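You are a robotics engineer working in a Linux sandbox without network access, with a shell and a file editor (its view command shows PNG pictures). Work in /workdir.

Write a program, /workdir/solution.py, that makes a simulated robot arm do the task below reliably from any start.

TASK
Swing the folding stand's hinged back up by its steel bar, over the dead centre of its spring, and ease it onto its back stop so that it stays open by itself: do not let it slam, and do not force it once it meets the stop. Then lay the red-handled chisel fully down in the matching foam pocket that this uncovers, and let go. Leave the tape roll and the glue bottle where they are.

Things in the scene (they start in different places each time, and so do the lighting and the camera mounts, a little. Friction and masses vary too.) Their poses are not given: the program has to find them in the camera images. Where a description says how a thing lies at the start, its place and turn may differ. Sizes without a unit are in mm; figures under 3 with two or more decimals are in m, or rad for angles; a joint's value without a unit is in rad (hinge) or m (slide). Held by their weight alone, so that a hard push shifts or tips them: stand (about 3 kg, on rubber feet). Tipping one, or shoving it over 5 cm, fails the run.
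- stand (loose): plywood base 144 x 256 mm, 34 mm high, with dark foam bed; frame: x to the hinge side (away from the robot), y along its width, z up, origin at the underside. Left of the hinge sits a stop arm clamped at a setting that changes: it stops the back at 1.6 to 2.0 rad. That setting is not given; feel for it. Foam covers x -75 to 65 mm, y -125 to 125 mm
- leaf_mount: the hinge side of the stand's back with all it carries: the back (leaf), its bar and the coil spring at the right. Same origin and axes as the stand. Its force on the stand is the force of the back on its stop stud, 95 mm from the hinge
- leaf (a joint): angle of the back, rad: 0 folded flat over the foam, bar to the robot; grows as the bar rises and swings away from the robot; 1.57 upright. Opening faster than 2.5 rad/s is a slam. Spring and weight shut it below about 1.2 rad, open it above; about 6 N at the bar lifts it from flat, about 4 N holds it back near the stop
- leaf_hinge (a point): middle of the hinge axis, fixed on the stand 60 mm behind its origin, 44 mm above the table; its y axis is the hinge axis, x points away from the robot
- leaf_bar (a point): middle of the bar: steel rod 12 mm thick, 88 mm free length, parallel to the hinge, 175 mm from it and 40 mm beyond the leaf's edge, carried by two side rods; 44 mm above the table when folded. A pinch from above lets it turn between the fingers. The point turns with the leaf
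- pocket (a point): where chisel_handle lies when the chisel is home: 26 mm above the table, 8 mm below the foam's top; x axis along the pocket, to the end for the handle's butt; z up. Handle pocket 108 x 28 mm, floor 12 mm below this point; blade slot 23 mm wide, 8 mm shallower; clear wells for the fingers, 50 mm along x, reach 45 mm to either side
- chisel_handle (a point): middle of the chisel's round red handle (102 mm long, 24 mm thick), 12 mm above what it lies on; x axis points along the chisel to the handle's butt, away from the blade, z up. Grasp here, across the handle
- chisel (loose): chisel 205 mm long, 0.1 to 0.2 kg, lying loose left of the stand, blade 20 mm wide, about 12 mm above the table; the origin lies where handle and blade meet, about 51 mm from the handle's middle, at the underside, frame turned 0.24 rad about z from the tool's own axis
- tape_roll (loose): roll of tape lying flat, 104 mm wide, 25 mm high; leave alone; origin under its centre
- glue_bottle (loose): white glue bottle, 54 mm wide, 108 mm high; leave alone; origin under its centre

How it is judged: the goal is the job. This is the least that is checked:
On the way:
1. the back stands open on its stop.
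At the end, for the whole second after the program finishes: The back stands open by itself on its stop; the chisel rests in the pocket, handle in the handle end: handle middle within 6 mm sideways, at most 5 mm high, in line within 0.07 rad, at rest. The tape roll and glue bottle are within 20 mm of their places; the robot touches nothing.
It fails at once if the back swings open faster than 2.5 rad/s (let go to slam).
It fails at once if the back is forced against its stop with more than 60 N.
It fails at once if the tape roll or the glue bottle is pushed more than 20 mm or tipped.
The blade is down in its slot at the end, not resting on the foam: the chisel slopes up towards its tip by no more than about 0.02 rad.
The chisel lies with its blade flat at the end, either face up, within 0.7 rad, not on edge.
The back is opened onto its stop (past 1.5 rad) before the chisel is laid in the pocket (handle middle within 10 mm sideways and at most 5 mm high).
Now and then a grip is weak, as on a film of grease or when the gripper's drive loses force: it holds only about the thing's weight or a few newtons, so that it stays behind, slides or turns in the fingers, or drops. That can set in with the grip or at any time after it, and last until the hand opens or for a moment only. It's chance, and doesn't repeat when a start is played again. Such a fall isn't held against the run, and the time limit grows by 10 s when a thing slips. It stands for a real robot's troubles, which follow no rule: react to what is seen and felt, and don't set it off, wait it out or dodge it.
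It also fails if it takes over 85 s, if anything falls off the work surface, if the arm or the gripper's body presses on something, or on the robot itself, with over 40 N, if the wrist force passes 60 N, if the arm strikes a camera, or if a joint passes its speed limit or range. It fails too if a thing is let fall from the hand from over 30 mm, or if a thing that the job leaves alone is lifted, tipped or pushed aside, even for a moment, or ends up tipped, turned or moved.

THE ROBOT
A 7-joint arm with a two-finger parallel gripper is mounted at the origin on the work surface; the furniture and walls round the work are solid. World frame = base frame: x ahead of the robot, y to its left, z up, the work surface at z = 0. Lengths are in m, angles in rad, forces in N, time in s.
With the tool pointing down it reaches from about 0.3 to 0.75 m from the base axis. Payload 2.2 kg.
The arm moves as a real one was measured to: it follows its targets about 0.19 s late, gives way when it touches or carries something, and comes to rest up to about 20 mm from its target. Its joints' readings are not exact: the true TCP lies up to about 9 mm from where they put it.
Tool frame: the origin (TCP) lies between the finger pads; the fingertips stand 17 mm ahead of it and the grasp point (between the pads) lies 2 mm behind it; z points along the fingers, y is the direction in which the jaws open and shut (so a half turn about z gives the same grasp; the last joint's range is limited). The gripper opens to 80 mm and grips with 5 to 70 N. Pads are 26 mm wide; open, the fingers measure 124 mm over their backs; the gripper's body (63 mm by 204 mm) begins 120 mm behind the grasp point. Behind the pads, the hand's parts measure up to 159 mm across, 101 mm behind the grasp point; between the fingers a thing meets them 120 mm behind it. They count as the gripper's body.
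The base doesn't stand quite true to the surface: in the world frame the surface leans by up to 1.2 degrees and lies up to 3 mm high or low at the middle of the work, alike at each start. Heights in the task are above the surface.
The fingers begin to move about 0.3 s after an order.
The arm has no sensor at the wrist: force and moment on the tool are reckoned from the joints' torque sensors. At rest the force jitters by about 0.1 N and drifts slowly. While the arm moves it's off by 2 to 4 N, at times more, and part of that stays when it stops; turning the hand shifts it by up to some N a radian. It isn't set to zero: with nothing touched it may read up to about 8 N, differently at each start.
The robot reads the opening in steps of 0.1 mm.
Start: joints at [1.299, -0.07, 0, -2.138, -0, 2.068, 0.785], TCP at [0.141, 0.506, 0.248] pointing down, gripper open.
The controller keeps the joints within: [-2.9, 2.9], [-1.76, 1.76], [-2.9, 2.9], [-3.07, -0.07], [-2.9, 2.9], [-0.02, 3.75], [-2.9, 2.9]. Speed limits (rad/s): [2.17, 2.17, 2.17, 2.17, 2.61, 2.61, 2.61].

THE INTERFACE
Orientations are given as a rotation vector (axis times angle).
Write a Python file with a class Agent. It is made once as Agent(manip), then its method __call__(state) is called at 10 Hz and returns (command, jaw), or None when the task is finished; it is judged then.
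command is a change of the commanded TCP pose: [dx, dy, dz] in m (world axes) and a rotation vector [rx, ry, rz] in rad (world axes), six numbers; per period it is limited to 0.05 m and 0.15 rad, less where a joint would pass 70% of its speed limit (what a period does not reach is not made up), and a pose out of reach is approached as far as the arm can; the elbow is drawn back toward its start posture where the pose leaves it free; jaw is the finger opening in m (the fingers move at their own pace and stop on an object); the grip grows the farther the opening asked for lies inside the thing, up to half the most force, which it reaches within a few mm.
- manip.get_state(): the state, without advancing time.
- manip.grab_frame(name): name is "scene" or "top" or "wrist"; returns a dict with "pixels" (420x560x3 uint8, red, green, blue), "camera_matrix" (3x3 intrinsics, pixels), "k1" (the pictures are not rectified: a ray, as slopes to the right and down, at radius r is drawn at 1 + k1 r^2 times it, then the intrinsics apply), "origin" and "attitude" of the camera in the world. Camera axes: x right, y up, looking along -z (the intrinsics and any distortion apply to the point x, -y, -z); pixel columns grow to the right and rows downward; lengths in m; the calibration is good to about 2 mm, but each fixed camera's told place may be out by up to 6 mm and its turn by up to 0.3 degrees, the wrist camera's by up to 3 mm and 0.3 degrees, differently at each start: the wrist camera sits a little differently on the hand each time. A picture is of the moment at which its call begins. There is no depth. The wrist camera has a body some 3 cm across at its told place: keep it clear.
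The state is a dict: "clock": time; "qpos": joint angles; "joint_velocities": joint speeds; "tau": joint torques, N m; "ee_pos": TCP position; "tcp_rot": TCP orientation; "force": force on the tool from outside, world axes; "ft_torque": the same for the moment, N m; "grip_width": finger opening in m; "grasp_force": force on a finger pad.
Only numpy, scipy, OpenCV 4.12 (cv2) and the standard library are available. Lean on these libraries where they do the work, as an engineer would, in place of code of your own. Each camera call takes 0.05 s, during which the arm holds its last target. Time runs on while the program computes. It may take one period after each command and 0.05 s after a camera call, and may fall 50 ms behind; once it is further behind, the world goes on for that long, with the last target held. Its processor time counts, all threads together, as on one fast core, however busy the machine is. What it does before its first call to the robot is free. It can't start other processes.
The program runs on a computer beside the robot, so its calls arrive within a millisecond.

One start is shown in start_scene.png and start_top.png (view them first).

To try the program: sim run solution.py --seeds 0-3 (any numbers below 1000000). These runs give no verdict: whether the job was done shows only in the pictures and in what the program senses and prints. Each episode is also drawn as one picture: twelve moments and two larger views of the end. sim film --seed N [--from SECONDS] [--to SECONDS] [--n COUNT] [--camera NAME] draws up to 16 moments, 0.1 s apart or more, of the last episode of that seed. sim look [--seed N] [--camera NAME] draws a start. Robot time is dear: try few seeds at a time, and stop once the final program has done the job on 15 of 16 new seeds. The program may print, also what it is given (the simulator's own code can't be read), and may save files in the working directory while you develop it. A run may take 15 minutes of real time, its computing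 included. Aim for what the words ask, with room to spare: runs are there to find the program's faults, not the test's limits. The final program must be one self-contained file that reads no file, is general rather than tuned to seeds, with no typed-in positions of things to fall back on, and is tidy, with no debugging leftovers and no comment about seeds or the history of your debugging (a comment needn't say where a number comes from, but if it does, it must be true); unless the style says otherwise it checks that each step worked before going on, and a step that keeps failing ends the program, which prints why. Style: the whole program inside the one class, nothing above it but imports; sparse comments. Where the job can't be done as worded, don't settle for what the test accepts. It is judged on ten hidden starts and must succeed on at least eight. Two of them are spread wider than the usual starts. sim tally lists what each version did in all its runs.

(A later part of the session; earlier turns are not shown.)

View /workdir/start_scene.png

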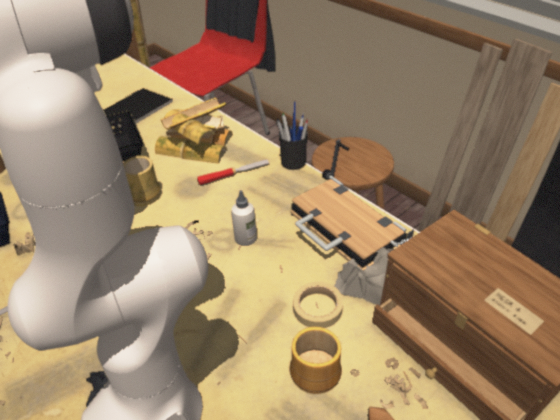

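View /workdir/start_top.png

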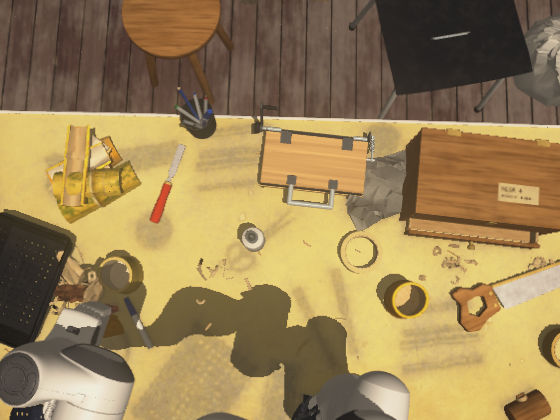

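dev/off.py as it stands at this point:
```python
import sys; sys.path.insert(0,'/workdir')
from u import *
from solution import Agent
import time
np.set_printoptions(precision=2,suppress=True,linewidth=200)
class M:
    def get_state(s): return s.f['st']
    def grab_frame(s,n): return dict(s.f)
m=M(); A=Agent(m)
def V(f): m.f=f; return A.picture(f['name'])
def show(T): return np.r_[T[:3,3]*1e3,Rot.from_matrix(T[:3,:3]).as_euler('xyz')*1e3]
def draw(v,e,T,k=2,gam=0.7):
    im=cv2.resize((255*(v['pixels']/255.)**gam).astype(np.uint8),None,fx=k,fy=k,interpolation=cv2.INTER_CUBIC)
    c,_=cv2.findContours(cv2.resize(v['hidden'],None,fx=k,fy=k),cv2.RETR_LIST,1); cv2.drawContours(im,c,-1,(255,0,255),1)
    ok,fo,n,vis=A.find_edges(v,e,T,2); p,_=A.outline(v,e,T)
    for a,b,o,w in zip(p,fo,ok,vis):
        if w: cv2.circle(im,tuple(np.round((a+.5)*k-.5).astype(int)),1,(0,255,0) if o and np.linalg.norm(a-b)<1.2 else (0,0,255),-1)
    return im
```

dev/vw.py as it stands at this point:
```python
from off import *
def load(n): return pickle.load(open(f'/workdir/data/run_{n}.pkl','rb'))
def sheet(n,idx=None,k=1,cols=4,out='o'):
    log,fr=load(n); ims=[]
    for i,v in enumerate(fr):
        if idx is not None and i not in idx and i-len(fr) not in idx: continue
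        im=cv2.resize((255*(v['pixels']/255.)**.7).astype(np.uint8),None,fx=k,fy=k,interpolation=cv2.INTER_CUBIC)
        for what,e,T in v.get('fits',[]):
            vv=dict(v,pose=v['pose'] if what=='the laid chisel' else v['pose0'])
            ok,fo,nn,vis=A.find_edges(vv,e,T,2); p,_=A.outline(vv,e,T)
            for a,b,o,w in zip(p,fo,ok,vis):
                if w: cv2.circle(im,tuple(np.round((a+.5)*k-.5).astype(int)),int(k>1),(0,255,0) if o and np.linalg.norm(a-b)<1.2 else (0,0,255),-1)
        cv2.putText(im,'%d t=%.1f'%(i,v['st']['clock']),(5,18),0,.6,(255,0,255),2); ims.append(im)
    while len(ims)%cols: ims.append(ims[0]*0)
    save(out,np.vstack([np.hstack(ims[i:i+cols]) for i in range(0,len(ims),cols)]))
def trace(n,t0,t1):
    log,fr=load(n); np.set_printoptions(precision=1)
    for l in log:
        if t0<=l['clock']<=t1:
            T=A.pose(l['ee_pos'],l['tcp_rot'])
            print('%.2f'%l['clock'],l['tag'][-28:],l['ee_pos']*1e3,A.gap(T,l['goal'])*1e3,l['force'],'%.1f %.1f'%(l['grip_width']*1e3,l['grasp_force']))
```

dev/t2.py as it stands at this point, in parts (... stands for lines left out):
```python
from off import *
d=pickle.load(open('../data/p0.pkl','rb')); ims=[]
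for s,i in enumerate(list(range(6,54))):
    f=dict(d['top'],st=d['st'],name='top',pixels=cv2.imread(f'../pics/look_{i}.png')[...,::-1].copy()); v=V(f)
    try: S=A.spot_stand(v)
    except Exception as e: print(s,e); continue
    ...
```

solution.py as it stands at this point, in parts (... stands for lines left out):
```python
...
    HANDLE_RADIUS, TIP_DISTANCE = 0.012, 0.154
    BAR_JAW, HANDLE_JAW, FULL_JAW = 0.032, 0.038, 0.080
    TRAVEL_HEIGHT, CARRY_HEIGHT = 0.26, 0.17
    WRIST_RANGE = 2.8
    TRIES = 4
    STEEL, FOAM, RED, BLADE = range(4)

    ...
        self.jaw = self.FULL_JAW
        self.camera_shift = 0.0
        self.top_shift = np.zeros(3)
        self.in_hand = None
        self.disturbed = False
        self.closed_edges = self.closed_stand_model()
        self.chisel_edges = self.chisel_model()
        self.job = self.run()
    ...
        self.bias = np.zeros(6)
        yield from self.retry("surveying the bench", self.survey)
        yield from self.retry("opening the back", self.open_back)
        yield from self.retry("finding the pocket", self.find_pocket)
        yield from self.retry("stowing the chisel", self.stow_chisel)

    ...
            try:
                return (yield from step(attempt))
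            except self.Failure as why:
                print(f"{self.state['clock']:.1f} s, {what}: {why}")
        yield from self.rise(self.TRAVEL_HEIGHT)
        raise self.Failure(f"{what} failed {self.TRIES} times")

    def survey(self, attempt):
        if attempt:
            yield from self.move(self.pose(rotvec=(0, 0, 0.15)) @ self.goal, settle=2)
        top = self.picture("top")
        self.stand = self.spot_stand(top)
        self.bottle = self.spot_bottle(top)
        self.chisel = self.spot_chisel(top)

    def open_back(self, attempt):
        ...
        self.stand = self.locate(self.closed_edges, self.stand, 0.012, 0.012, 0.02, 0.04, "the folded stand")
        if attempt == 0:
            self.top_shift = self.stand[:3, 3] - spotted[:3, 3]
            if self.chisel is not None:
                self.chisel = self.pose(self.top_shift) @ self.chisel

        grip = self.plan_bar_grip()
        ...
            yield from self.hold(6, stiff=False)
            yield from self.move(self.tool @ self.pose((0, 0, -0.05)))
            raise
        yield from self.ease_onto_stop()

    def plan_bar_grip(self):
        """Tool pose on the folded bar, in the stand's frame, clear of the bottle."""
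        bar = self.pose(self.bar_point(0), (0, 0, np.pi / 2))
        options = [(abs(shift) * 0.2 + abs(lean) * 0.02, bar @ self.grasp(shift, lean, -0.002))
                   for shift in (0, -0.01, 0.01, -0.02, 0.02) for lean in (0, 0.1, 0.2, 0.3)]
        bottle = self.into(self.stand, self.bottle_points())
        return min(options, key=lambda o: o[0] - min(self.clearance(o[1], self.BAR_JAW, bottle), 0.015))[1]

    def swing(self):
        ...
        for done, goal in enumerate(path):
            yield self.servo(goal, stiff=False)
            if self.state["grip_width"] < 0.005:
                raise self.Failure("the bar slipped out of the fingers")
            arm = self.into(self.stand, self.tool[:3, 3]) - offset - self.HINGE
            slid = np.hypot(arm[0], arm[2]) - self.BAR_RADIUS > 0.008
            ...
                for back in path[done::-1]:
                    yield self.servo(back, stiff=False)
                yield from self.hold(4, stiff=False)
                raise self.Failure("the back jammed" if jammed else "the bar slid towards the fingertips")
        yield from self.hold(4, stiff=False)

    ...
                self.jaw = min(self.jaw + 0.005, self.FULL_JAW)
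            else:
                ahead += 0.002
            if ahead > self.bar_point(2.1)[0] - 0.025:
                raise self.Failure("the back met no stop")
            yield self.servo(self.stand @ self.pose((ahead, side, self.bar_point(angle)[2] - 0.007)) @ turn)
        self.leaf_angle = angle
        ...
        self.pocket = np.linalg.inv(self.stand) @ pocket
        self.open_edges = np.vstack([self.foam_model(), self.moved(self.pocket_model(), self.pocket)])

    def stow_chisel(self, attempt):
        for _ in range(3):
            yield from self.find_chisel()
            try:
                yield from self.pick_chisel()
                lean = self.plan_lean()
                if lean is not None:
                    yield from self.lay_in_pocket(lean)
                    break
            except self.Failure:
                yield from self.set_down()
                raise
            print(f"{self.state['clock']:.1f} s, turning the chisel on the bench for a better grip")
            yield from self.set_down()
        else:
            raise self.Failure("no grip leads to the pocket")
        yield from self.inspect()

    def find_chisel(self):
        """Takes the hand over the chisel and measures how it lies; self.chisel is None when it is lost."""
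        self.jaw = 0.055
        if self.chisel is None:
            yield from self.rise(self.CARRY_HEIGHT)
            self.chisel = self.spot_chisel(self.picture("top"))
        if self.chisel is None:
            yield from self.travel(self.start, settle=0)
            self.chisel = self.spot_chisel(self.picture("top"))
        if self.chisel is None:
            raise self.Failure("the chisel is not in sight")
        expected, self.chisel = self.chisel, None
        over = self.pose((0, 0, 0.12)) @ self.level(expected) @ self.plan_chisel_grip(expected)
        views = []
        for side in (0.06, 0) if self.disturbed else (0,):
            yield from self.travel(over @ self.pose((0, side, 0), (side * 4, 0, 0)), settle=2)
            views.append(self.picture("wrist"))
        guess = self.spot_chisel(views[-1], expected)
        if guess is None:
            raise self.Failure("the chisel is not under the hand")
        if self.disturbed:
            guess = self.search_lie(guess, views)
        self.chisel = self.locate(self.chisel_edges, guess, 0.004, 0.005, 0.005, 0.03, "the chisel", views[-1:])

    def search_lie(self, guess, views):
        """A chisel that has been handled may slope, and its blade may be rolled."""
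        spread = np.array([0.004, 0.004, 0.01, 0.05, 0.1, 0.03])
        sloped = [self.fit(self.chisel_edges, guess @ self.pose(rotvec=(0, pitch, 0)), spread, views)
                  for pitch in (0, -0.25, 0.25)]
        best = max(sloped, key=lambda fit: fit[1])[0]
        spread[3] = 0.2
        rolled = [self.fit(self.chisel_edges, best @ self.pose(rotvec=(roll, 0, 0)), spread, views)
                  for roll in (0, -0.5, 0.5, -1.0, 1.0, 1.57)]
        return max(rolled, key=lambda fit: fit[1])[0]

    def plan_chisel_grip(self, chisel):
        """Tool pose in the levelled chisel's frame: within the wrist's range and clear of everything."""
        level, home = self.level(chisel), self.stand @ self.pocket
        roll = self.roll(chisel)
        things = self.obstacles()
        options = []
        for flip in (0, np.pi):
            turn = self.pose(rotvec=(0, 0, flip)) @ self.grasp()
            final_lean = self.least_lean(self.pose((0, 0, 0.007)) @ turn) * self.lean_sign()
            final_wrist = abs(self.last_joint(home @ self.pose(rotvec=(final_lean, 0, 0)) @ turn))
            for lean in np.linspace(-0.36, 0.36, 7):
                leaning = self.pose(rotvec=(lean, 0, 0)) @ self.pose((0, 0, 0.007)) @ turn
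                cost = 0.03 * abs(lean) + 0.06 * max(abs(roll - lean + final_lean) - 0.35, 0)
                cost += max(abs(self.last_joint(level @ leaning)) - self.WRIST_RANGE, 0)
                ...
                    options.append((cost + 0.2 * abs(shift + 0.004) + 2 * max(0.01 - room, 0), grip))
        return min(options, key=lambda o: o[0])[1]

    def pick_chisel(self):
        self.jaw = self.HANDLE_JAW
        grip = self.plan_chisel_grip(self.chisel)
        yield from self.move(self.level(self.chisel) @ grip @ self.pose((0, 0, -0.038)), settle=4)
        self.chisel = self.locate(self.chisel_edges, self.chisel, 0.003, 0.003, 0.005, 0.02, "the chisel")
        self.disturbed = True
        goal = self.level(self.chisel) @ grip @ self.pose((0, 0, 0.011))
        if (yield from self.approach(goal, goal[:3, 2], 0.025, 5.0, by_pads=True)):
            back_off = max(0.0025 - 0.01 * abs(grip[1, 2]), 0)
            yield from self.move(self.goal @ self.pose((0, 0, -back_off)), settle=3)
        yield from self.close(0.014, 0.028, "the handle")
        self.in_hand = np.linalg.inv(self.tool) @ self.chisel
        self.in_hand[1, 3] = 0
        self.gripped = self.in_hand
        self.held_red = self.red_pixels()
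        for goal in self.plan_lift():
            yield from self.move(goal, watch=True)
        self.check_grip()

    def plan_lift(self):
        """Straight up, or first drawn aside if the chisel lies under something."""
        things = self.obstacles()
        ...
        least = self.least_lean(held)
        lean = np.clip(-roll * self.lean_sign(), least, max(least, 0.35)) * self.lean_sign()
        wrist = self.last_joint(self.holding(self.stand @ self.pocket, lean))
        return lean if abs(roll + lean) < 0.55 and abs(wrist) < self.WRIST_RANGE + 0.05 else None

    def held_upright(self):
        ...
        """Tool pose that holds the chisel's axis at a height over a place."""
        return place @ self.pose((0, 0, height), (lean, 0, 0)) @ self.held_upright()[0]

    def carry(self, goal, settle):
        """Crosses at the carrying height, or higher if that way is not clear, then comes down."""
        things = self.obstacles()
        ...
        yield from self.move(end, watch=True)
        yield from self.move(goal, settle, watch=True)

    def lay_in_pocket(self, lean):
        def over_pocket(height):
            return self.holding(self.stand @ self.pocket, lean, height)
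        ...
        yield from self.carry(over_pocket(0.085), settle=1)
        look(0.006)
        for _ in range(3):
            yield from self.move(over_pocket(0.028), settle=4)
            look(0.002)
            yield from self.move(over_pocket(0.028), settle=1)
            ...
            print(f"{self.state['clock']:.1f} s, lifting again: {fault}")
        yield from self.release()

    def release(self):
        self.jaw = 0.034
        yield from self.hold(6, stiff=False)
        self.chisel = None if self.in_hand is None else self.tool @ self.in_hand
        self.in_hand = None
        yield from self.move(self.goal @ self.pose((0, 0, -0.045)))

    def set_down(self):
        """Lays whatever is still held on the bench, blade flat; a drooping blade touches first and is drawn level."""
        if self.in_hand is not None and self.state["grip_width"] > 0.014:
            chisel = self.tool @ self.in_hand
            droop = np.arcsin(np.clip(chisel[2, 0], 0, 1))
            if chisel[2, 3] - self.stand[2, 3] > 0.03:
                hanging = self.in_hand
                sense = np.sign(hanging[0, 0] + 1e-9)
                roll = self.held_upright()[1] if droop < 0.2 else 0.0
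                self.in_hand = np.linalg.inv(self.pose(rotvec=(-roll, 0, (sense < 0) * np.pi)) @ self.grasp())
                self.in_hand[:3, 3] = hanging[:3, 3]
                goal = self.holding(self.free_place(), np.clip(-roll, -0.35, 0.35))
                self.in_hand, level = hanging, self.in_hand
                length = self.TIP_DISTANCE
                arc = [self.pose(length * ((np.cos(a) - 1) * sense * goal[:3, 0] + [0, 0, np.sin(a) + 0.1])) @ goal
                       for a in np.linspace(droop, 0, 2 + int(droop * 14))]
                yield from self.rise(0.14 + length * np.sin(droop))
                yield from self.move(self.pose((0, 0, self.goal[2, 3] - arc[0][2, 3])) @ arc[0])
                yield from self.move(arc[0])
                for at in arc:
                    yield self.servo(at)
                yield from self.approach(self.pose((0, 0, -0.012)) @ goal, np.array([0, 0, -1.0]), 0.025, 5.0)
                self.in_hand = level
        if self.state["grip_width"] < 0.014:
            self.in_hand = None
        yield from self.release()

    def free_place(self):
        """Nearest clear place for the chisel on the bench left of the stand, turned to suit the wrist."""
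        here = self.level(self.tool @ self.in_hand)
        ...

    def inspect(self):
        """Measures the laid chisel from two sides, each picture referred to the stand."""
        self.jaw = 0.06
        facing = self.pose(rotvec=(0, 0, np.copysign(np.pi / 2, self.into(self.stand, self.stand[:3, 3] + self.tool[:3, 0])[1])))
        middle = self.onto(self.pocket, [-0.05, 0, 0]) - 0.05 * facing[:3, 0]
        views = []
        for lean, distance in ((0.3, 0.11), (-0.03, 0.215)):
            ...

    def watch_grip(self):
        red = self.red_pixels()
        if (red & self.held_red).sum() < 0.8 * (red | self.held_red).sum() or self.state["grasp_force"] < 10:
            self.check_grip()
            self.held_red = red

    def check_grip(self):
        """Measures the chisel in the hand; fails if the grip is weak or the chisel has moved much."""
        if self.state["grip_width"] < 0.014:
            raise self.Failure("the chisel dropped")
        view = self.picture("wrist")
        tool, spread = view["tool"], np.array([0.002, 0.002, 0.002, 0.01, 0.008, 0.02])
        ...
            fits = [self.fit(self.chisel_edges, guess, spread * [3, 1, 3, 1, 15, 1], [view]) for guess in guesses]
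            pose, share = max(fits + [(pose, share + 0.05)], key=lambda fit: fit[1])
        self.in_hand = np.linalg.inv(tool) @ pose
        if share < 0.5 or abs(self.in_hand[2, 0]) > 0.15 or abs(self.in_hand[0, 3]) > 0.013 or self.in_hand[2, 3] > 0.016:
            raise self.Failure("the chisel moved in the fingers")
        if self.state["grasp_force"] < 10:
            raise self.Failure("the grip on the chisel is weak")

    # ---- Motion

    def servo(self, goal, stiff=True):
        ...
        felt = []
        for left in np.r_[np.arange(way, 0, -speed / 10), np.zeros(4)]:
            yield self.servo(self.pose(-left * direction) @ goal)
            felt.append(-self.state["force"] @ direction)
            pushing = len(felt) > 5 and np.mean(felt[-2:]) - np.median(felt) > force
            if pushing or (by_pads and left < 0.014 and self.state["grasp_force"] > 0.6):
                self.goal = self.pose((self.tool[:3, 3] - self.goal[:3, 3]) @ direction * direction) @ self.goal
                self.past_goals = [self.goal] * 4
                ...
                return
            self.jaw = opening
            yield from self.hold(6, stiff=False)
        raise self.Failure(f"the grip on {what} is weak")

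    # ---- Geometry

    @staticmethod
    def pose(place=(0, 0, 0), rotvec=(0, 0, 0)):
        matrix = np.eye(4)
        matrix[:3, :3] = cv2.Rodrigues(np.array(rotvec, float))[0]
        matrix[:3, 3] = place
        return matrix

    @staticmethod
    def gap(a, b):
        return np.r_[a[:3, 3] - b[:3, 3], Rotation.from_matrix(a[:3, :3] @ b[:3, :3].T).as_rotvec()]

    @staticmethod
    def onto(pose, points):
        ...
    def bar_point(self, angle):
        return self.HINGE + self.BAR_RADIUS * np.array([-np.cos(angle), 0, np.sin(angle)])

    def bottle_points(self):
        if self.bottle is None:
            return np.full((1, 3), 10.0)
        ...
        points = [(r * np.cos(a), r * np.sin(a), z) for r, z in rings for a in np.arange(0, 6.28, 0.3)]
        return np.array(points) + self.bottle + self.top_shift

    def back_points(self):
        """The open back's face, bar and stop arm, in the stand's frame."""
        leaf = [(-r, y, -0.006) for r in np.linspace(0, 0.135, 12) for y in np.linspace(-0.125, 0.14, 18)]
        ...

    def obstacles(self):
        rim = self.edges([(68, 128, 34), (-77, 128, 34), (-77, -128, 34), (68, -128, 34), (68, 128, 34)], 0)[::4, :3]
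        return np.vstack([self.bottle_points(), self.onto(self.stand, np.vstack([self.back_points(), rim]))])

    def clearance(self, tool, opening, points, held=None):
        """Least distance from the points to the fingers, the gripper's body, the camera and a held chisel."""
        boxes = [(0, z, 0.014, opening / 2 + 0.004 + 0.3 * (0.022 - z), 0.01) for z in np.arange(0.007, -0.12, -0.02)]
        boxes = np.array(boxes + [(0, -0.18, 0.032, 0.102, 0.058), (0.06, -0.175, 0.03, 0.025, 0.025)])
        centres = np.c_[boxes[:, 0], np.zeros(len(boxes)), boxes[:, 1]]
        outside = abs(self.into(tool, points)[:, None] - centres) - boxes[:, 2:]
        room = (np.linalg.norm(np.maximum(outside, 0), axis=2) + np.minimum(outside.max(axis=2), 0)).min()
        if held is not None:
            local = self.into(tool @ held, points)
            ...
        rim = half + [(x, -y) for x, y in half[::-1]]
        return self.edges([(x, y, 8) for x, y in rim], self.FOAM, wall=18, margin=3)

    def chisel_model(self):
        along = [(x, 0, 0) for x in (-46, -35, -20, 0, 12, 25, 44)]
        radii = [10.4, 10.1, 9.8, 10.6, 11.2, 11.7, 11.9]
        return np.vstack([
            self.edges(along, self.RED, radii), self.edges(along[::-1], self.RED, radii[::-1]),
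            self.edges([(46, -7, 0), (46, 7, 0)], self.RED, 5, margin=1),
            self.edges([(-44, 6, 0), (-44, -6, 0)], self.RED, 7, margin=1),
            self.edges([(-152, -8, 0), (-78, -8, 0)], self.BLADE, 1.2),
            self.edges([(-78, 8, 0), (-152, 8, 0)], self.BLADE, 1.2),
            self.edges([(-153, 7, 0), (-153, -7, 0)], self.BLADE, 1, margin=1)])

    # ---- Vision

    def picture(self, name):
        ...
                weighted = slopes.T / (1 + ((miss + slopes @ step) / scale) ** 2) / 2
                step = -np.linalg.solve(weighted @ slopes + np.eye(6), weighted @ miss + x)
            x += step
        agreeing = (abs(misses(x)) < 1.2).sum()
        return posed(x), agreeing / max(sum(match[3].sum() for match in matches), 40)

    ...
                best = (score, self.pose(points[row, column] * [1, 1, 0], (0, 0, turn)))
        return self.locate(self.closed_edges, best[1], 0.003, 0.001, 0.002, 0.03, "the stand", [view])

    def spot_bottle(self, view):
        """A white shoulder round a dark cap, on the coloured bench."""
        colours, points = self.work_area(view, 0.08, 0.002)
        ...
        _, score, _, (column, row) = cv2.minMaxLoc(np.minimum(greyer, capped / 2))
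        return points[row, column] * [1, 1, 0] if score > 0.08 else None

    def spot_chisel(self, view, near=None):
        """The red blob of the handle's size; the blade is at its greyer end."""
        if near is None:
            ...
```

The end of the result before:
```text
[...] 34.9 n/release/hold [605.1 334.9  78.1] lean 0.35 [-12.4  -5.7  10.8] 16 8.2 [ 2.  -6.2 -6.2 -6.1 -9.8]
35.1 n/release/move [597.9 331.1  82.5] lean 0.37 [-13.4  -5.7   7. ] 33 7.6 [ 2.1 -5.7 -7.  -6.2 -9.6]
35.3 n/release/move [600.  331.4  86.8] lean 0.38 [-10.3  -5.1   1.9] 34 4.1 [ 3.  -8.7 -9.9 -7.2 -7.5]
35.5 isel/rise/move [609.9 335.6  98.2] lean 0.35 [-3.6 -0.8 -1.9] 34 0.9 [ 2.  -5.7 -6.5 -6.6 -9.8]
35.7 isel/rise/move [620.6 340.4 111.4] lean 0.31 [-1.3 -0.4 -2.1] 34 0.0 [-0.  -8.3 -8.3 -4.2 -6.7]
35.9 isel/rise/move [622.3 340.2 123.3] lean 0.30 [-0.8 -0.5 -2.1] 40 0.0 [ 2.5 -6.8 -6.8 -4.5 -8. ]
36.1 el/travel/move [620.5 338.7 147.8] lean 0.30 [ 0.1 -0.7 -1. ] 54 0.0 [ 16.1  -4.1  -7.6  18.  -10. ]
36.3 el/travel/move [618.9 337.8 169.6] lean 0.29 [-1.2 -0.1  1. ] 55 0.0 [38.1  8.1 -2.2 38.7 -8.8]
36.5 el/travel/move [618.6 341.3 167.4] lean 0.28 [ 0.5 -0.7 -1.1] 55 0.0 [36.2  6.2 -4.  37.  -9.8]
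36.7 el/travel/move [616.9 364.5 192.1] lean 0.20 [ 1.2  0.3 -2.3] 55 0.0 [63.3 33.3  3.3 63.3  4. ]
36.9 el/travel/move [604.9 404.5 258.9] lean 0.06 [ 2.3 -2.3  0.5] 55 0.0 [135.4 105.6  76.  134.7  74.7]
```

```bash
cd /workdir; python3 - <<'E'
s=open('solution.py').read()
def rep(a,b):
    global s
    assert a in s,a
    s=s.replace(a,b)
def between(a,b,new):
    global s
    i=s.index(a); j=s.index(b,i); s=s[:i]+new+s[j:]
rep('''        pass

''','''        pass

    class Slip(Failure):
        pass

''')
rep('''        self.in_hand = None
        self.disturbed = False
''','''        self.bumps = np.zeros((0, 3))
        self.in_hand = None
        self.disturbed = self.inspected = False
        self.time_limit = 85.0
''')
rep('''        yield from self.retry("finding the pocket"''','''        yield from self.ease_onto_stop()
        yield from self.retry("finding the pocket"''')
rep('''            raise
        yield from self.ease_onto_stop()
''','''            raise
''')
between('''                print(f"{self.state['clock']:.1f} s, {what}''',"    def survey",'''                print(f"{self.state['clock']:.1f} s, {what}: {why}")
                self.time_limit += 10 * isinstance(why, self.Slip)
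            if self.state["clock"] > self.time_limit - 17:
                break
        yield from self.rise(self.TRAVEL_HEIGHT)
        raise self.Failure(f"{what} failed {attempt + 1} times, and no tries or no time remain")

''')
rep('''        self.bottle = self.spot_bottle(top)
''','''        self.clutter = np.vstack([self.spot_bottle(top), self.spot_pen_cup(top)])
''')
rep('''            if self.chisel is not None:
''','''            self.clutter += self.top_shift
            if self.chisel is not None:
''')
rep('''        bottle = self.into(self.stand, self.bottle_points())
        return min(options, key=lambda o: o[0] - min(self.clearance(o[1], self.BAR_JAW, bottle), 0.015))[1]''','''        clutter = self.into(self.stand, self.clutter)
        return min(options, key=lambda o: o[0] - min(self.clearance(o[1], self.BAR_JAW, clutter), 0.015))[1]''')
rep('self.Failure("the bar slipped','self.Slip("the bar slipped')
rep('''self.Failure("the back jammed" if jammed else "the bar slid towards the fingertips")''','''self.Failure("the back jammed") if jammed else self.Slip("the bar slid towards the fingertips")''')
rep('''            if ahead > self.bar_point(2.1)[0] - 0.025:
''','''            if ahead > self.bar_point(2.15)[0] - 0.02:
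                yield from self.rise(self.TRAVEL_HEIGHT)
''')
between("    def stow_chisel","    def plan_chisel_grip",'''    def stow_chisel(self, attempt):
        for _ in range(3):
            yield from self.find_chisel()
            if not self.inspected and not self.fault(self.chisel, 0.008):
                break
            try:
                yield from self.pick_chisel()
                lean = self.plan_lean()
                if lean is not None:
                    yield from self.lay_in_pocket(lean)
                    break
            except self.Failure:
                yield from self.set_down()
                raise
            print(f"{self.state['clock']:.1f} s, laying the chisel on the bench for a better grip")
            yield from self.set_down()
        else:
            raise self.Failure("no grip leads to the pocket")
        yield from self.inspect()

    def find_chisel(self):
        """Takes the hand over the chisel and measures how it lies; self.chisel is None while it is lost."""
        self.jaw = 0.055
        if self.chisel is None:
            yield from self.rise(self.CARRY_HEIGHT)
            yield from self.hold(6)
            self.chisel = self.spot_chisel(self.picture("top"))
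        if self.chisel is None:
            self.chisel = self.spot_chisel(self.picture("wrist"))
        if self.chisel is None:
            yield from self.travel(self.start, settle=0)
            self.chisel = self.spot_chisel(self.picture("top"))
        if self.chisel is None:
            raise self.Failure("the chisel is not in sight")
        expected, self.chisel = self.chisel, None
        level, over = self.level(expected), self.plan_chisel_grip(expected) @ self.pose((0, 0, -self.LOOK_BACK))
        looks = [level @ over]
        if self.disturbed:
            asides = [level @ self.pose(rotvec=(lean, 0, 0)) @ over for lean in (-0.3, 0.3)]
            things = self.obstacles()
            looks.insert(0, max(asides, key=lambda at: min(self.clearance(at, self.jaw, things), 0.015) + 0.1 * at[2, 3]))
        views = []
        for look in looks:
            yield from self.travel(look, settle=2)
            views.append(self.picture("wrist"))
        guess = self.spot_chisel(views[-1], expected)
        if guess is None:
            raise self.Failure("the chisel is not under the hand")
        if self.disturbed:
            guess = self.search_lie(guess, views)
        self.chisel = self.locate(self.chisel_edges, guess, 0.004, 0.005, 0.005, 0.03, "the chisel", views[-1:])

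    def search_lie(self, guess, views):
        """A chisel that has been handled may lie high or slope, and its blade may be rolled."""
        def best(guesses, spread):
            fits = [self.fit(self.chisel_edges, guess, np.array(spread), views) for guess in guesses]
            return max(fits, key=lambda fit: fit[1])[0]

        sight = views[-1]["pose"][:3, 3] - guess[:3, 3]
        sloped = best([self.pose(sight * nearer) @ guess @ self.pose(rotvec=(0, pitch, 0))
                       for nearer in (0, -0.07, 0.07) for pitch in (0, -0.25, 0.25)], [0.006, 0.004, 0.01, 0.01, 0.1, 0.03])
        return best([sloped @ self.pose(rotvec=(roll, 0, 0)) for roll in (0, -0.5, 0.5, -1.0, 1.0, 1.57)],
                    [0.004, 0.004, 0.005, 0.2, 0.03, 0.03])

''')
rep("    WRIST_RANGE = 2.8\n","    LOOK_BACK = 0.13\n    WRIST_RANGE = 2.8\n")
rep("np.linspace(-0.36, 0.36, 7)","np.linspace(-0.48, 0.48, 9)")
between("    def pick_chisel","        yield from self.close(0.014",'''    def pick_chisel(self):
        def gripping(deeper):
            return self.level(self.chisel) @ grip @ self.pose((0, 0, deeper))

        self.jaw = self.HANDLE_JAW
        grip = self.plan_chisel_grip(self.chisel)
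        down = gripping(0)[:3, 2]
        yield from self.move(gripping(-self.LOOK_BACK))
        touched = yield from self.approach(gripping(-0.038), down, 0.09, 7.0)
        if not touched:
            self.chisel = self.locate(self.chisel_edges, self.chisel, 0.003, 0.003, 0.005, 0.02, "the chisel")
            touched = yield from self.approach(gripping(0.011), down, 0.025, 5.0, by_pads=True)
        lean = abs(grip[1, 2])
        if touched and self.into(gripping(0), self.tool[:3, 3])[2] < -0.006 - 0.025 * lean:
            self.note_bump()
            raise self.Failure("the hand met something beside the chisel")
        if touched:
            yield from self.move(self.goal @ self.pose((0, 0, min(0.01 * lean - 0.003, 0))), settle=3)
        self.disturbed, self.inspected = True, False
''')
rep('''    def plan_lift(self):''','''    def note_bump(self):
        """Takes the back of the finger that was pushed to be touching an obstacle."""
        side = -np.sign(self.push @ self.tool[:3, 1])
        back = [(x, side * self.finger_back(self.jaw, z), z) for x in (-0.014, 0, 0.014) for z in (-0.03, -0.06, -0.09)]
        self.bumps = np.vstack([self.bumps, self.onto(self.tool, back)])

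    def plan_lift(self):''')
rep('''        return lean if abs(roll + lean) < 0.55 and abs(wrist) < self.WRIST_RANGE + 0.05 else None''',
'''        level = abs(self.in_hand[2, 0]) < 0.15
        return lean if level and abs(roll + lean) < 0.5 and abs(wrist) < self.WRIST_RANGE + 0.05 else None''')
rep('''            yield from self.move(over_pocket(0.028), settle=4)''','''            yield from self.move(over_pocket(0.028), settle=5)''')
between("    def release","    def free_place",'''    def release(self):
        self.jaw = 0.034
        yield from self.hold(6, stiff=False)
        if self.in_hand is not None:
            self.chisel, self.in_hand = self.tool @ self.in_hand, None
        yield from self.move(self.goal @ self.pose((0, 0, -0.045)))

    def set_down(self):
        """Lays the chisel, if still held aloft, on the bench; a drooping blade touches first and is drawn level."""
        self.goal = self.past_goals[1]
        if self.in_hand is not None and (self.tool @ self.in_hand)[2, 3] - self.stand[2, 3] > 0.034:
            along, _, down = self.in_hand[:3, 0]
            droop = max(-np.arcsin(down), 0)
            levelled = self.pose(rotvec=(0, np.arctan(down / along), 0)) @ self.in_hand
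            levelled[:3, 3] = self.in_hand[:3, 3]
            self.in_hand = levelled
            place = self.free_place()
            goal = self.holding(place, np.clip(-self.held_upright()[1], -0.35, 0.35))
            arc = [self.pose(self.TIP_DISTANCE * ((np.cos(a) - 1) * place[:3, 0] + [0, 0, np.sin(a) + 0.12])) @ goal
                   for a in np.linspace(droop, 0, 2 + int(droop * 14))]
            yield from self.carry(arc[0], 0, self.TIP_DISTANCE * np.sin(droop), watch=False)
            for at in arc:
                if self.state["grip_width"] > 0.014:
                    yield self.servo(at)
            if self.state["grip_width"] > 0.014:
                yield from self.approach(self.pose((0, 0, -0.012)) @ goal, np.array([0, 0, -1.0]), 0.025, 5.0)
        if self.in_hand is not None and self.state["grip_width"] < 0.014:
            self.chisel = self.in_hand = None
        yield from self.release()

''')
rep("        if self.in_hand is not None and (self.tool @ self.in_hand)[2, 3] - self.stand[2, 3] > 0.034:",
    '''        held = self.in_hand is not None and self.state["grip_width"] > 0.014
        if held and (self.tool @ self.in_hand)[2, 3] - self.stand[2, 3] > 0.034:''')
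between("    def carry(","    def lay_in_pocket",'''    def carry(self, goal, settle, hang=0.0, watch=True):
        """Crosses at the carrying height, or higher if that way is not clear, then comes down."""
        things = self.obstacles()
        for height in (self.CARRY_HEIGHT, self.TRAVEL_HEIGHT):
            start, end = (self.pose((0, 0, height - at[2, 3])) @ at for at in (self.goal, goal))
            if all(self.clearance(at, 0.024, things, self.in_hand) > 0.02 for at in self.path(start, end, 20)):
                break
        yield from self.rise(height + hang, watch)
        yield from self.move(self.pose((0, 0, hang)) @ end, 0, watch)
        yield from self.move(goal, settle, watch)

''')
rep("self.Failure(\"the chisel dropped\")","self.Slip(\"the chisel dropped\")")
between("        if share < 0.5 or abs(self.in_hand","    # ---- Motion",'''        moved = self.gap(self.in_hand, self.gripped)
        if share < 0.5 or np.linalg.norm(moved[:3]) > 0.007 or abs(moved[4]) > 0.13:
            raise self.Slip("the chisel moved in the fingers")

''')
rep('''        if (red & self.held_red).sum() < 0.8 * (red | self.held_red).sum() or self.state["grasp_force"] < 10:
            self.check_grip()
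            self.held_red = red
''','''        weak = self.state["grasp_force"] < 10
        if weak or (red & self.held_red).sum() < 0.8 * (red | self.held_red).sum():
            self.check_grip()
            self.held_red = red
        if weak:
            raise self.Slip("the grip on the chisel is weak")
''')
rep('raise self.Failure(f"the grip on {what} is weak")','raise self.Slip(f"the grip on {what} is weak")')
rep('''        self.jaw = 0.06
        facing = self.pose(rotvec=(0, 0, np.copysign(np.pi / 2, self.into(self.stand, self.stand[:3, 3] + self.tool[:3, 0])[1])))
''','''        self.jaw, self.inspected = 0.06, True
        facing = self.pose(rotvec=(0, 0, np.copysign(np.pi / 2, self.stand[:3, 1] @ self.tool[:3, 0])))
''')
rep('''            felt.append(-self.state["force"] @ direction)
            pushing = len(felt) > 5 and np.mean(felt[-2:]) - np.median(felt) > force
''','''            felt.append(self.state["force"])
            self.push = np.mean(felt[-2:], axis=0) - np.median(felt, axis=0)
            pushing = len(felt) > 5 and -self.push @ direction > force
''')
rep("by_pads and left < 0.014 and","by_pads and")
between("    def bottle_points","    def back_points",'''    @staticmethod
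    def round_thing(centre, profile):
        """Points on an upright round thing, from its radii and heights."""
        turn = np.arange(0, 2 * np.pi, 0.25)
        return np.array([(centre[0] + r * np.cos(a), centre[1] + r * np.sin(a), z) for r, z in profile for a in turn])

''')
rep("return np.vstack([self.bottle_points(), self.onto(","return np.vstack([self.clutter, self.bumps, self.onto(")
rep('''    def clearance(self''','''    @staticmethod
    def finger_back(opening, z):
        return opening / 2 + 0.004 + 0.3 * (0.022 - z)

    def clearance(self''')
rep("opening / 2 + 0.004 + 0.3 * (0.022 - z), 0.01)","self.finger_back(opening, z), 0.01)")
rep("np.minimum(outside.max(axis=2), 0)).min()","np.minimum(outside.max(axis=2), 0)).min(initial=1)")
between("    def chisel_model","    # ---- Vision",'''    def chisel_model(self):
        along = [(x, 0, 0) for x in (-46, -35, -20, 0, 12, 25, 42)]
        radii = [10.8, 10.1, 9.9, 11.1, 11.7, 12.0, 12.0]
        blade = [(-70.4, 3.3, 1), (-79.6, 7.9, 1), (-155.6, 7.9, 1), (-155.6, -7.9, 1), (-79.6, -7.9, 1), (-70.4, -3.3, 1)]
        return np.vstack([
            self.edges(along, self.RED, radii), self.edges(along[::-1], self.RED, radii[::-1]),
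            self.edges([(44.6, -6, 3.1), (44.6, 6, 3.1)], self.RED, 5, wall=6.2),
            self.edges([(-48.9, 6, 7.8), (-48.9, -6, 7.8)], self.RED, 1),
            self.edges(blade, self.BLADE, 1)])

''')
rep('''        agreeing = (abs(misses(x)) < 1.2).sum()''','''        agreeing = np.exp(-(misses(x) / 1.4) ** 2).sum()''')
between("    def spot_bottle","    def spot_chisel",'''    def ring_mean(self, image, inner, outer, bearing=0.0, span=np.pi):
        """Mean over a ring, or a sector of it, about each pixel of a 2 mm plan view."""
        y, x = np.mgrid[-28:29, -28:29] * 0.002
        place = (x + 1j * y) * np.exp(-1j * bearing)
        ring = (abs(place) >= inner) & (abs(place) < outer) & (abs(np.angle(place)) <= span)
        return cv2.filter2D(image, -1, ring / ring.sum())

    def spot_bottle(self, view):
        """A white shoulder round a dark cap, on the coloured bench."""
        colours, points = self.work_area(view, 0.08, 0.002)
        warm = np.clip(self.cues(colours)[self.STEEL], 0, 0.5)
        blue = np.log(colours[..., 2] + 20)
        greyer = self.ring_mean(warm, 0.031, 0.04) - self.ring_mean(warm, 0, 0.024)
        capped = self.ring_mean(blue, 0.017, 0.024) - self.ring_mean(blue, 0, 0.012)
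        _, score, _, (column, row) = cv2.minMaxLoc(np.minimum(greyer, capped / 2))
        if score < 0.08:
            return np.zeros((0, 3))
        profile = [(0.027, z) for z in (0.02, 0.04, 0.06, 0.08)] + [(0.015, 0.095), (0.006, 0.108)]
        return self.round_thing(points[row, column], profile)

    def spot_pen_cup(self, view):
        """A black cup whose round foot shows against the bench on the camera's side."""
        colours, points = self.work_area(view, 0.0, 0.002)
        cue = np.clip(self.cues(colours)[self.FOAM], 1.1, 1.7)
        steps = [self.ring_mean(cue, 0.035, 0.043, bearing, 0.4) - self.ring_mean(cue, 0.022, 0.032, bearing, 0.4)
                 for bearing in np.pi + np.array([-0.6, 0.2, 1.0])]
        warm = self.ring_mean(np.clip(self.cues(colours)[self.STEEL], 0, 0.5), 0, 0.03)
        _, score, _, (column, row) = cv2.minMaxLoc(np.min(steps, axis=0) + np.mean(steps, axis=0) - warm)
        if score < 0.3:
            return np.zeros((0, 3))
        return self.round_thing(points[row, column], [(0.043, z) for z in np.linspace(0.015, 0.105, 7)])

''')
open('solution.py','w').write(s)
E
cd dev; cat > t3.py <<'E'
from off import *
d=pickle.load(open('../data/p0.pkl','rb')); ims=[]
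for s,i in enumerate(list(range(6,54))):
    f=dict(d['top'],st=d['st'],name='top',pixels=cv2.imread(f'../pics/look_{i}.png')[...,::-1].copy()); v=V(f)
    A.stand=A.spot_stand(v); c=A.spot_pen_cup(v); b=A.spot_bottle(v); C=A.spot_chisel(v)
    print(s,len(b),c[:25].mean(0)[:2]*1e3 if len(c) else None, A.into(C,c.mean(0))[:2]*1e3 if len(c) else None)
    im=f['pixels'].copy()
    for p in A.project(v,np.vstack([c[:26],c[-26:]])): im[int(p[1]+.5),int(p[0]+.5)]=(255,0,255)
    ims.append(cv2.resize(im[70:190,130:270],None,fx=1.7,fy=1.7))
save('o',np.vstack([np.hstack(ims[i:i+8]) for i in range(0,48,8)]))
from vw import *
for n in('1153_0','9083_0','2336_1'): print(A.spot_pen_cup(load(n)[1][0]).mean(0)*1e3)
E
python3 t3.py
```

View /workdir/data/o.png

```text
0 156 [673.77 372.03] [  55.4  -159.06]
1 156 [695.77 404.03] [-217.82   94.43]
2 156 [679.77 388.03] [-262.44  170.47]
3 156 [683.77 382.03] [-248.35 -135.14]
4 156 [651.77 402.03] [112.39  34.7 ]
5 156 [669.77 388.03] [ -33.2  -119.37]
6 156 [693.77 386.03] [ -54.89 -273.32]
7 156 [691.77 416.03] [163.88  33.56]
8 156 [667.77 398.03] [-52.69 124.49]
9 156 [681.77 364.03] [ -46.37 -132.14]
10 156 [809.77 -91.97] [  14.45 -606.3 ]
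11 156 [661.77 378.03] [-262.71  -45.37]
12 156 [681.77 386.03] [-182.08  -67.23]
13 156 [695.77 384.03] [ -59.37 -102.03]
14 156 [657.77 390.03] [  37.78 -147.72]
15 156 [ 841.77 -319.97] [803.8  314.91]
16 156 [683.77 376.03] [ 97.6  -70.42]
17 156 None None
18 156 [675.77 374.03] [-197.1    92.67]
19 156 [ 797.77 -113.97] [-549.57 -280.98]
20 156 [677.77 406.03] [  86.42 -175.03]
21 156 [ 805.77 -299.97] [-152.5  -670.28]
22 156 [663.77 376.03] [ 114.31 -192.59]
23 156 [691.77 398.03] [ 23.19 -89.53]
24 156 [691.77 374.03] [-87.66 157.43]
25 156 None None
26 156 [671.77 390.03] [ 52.82 254.73]
27 156 [693.77 396.03] [128.39 100.99]
28 156 [673.77 412.03] [-284.45  152.87]
29 156 [659.77 382.03] [227.68  10.75]
30 156 [691.77 376.03] [138.25 123.23]
31 156 [681.77 392.03] [-62.21 107.64]
32 156 [673.77 398.03] [-219.27 -123.3 ]
33 156 [649.77 372.03] [-136.8   288.45]
34 156 None None
35 156 [ 845.77 -363.97] [-842.08  297.93]
36 156 [663.77 372.03] [-156.7  158.2]
37 156 [671.77 376.03] [-355.87  -39.87]
38 156 [665.77 376.03] [  69.19 -183.52]
39 156 [687.77 376.03] [-159.7  -191.12]
40 156 [677.77 362.03] [ 88.05 232.92]
41 156 [273.77 746.03] [ 427.7  -108.68]
42 156 None None
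43 156 [683.77 388.03] [  20.33 -322.78]
44 156 [675.77 376.03] [-33.9  259.89]
45 156 [659.77 392.03] [-247.51   40.89]
46 156 [689.77 378.03] [ 200.8  -231.25]
47 156 [681.77 382.03] [  55.41 -178.78]
[671.44 367.98  60.  ]
[675.44 373.98  60.  ]
[665.44 379.98  60.  ]
```

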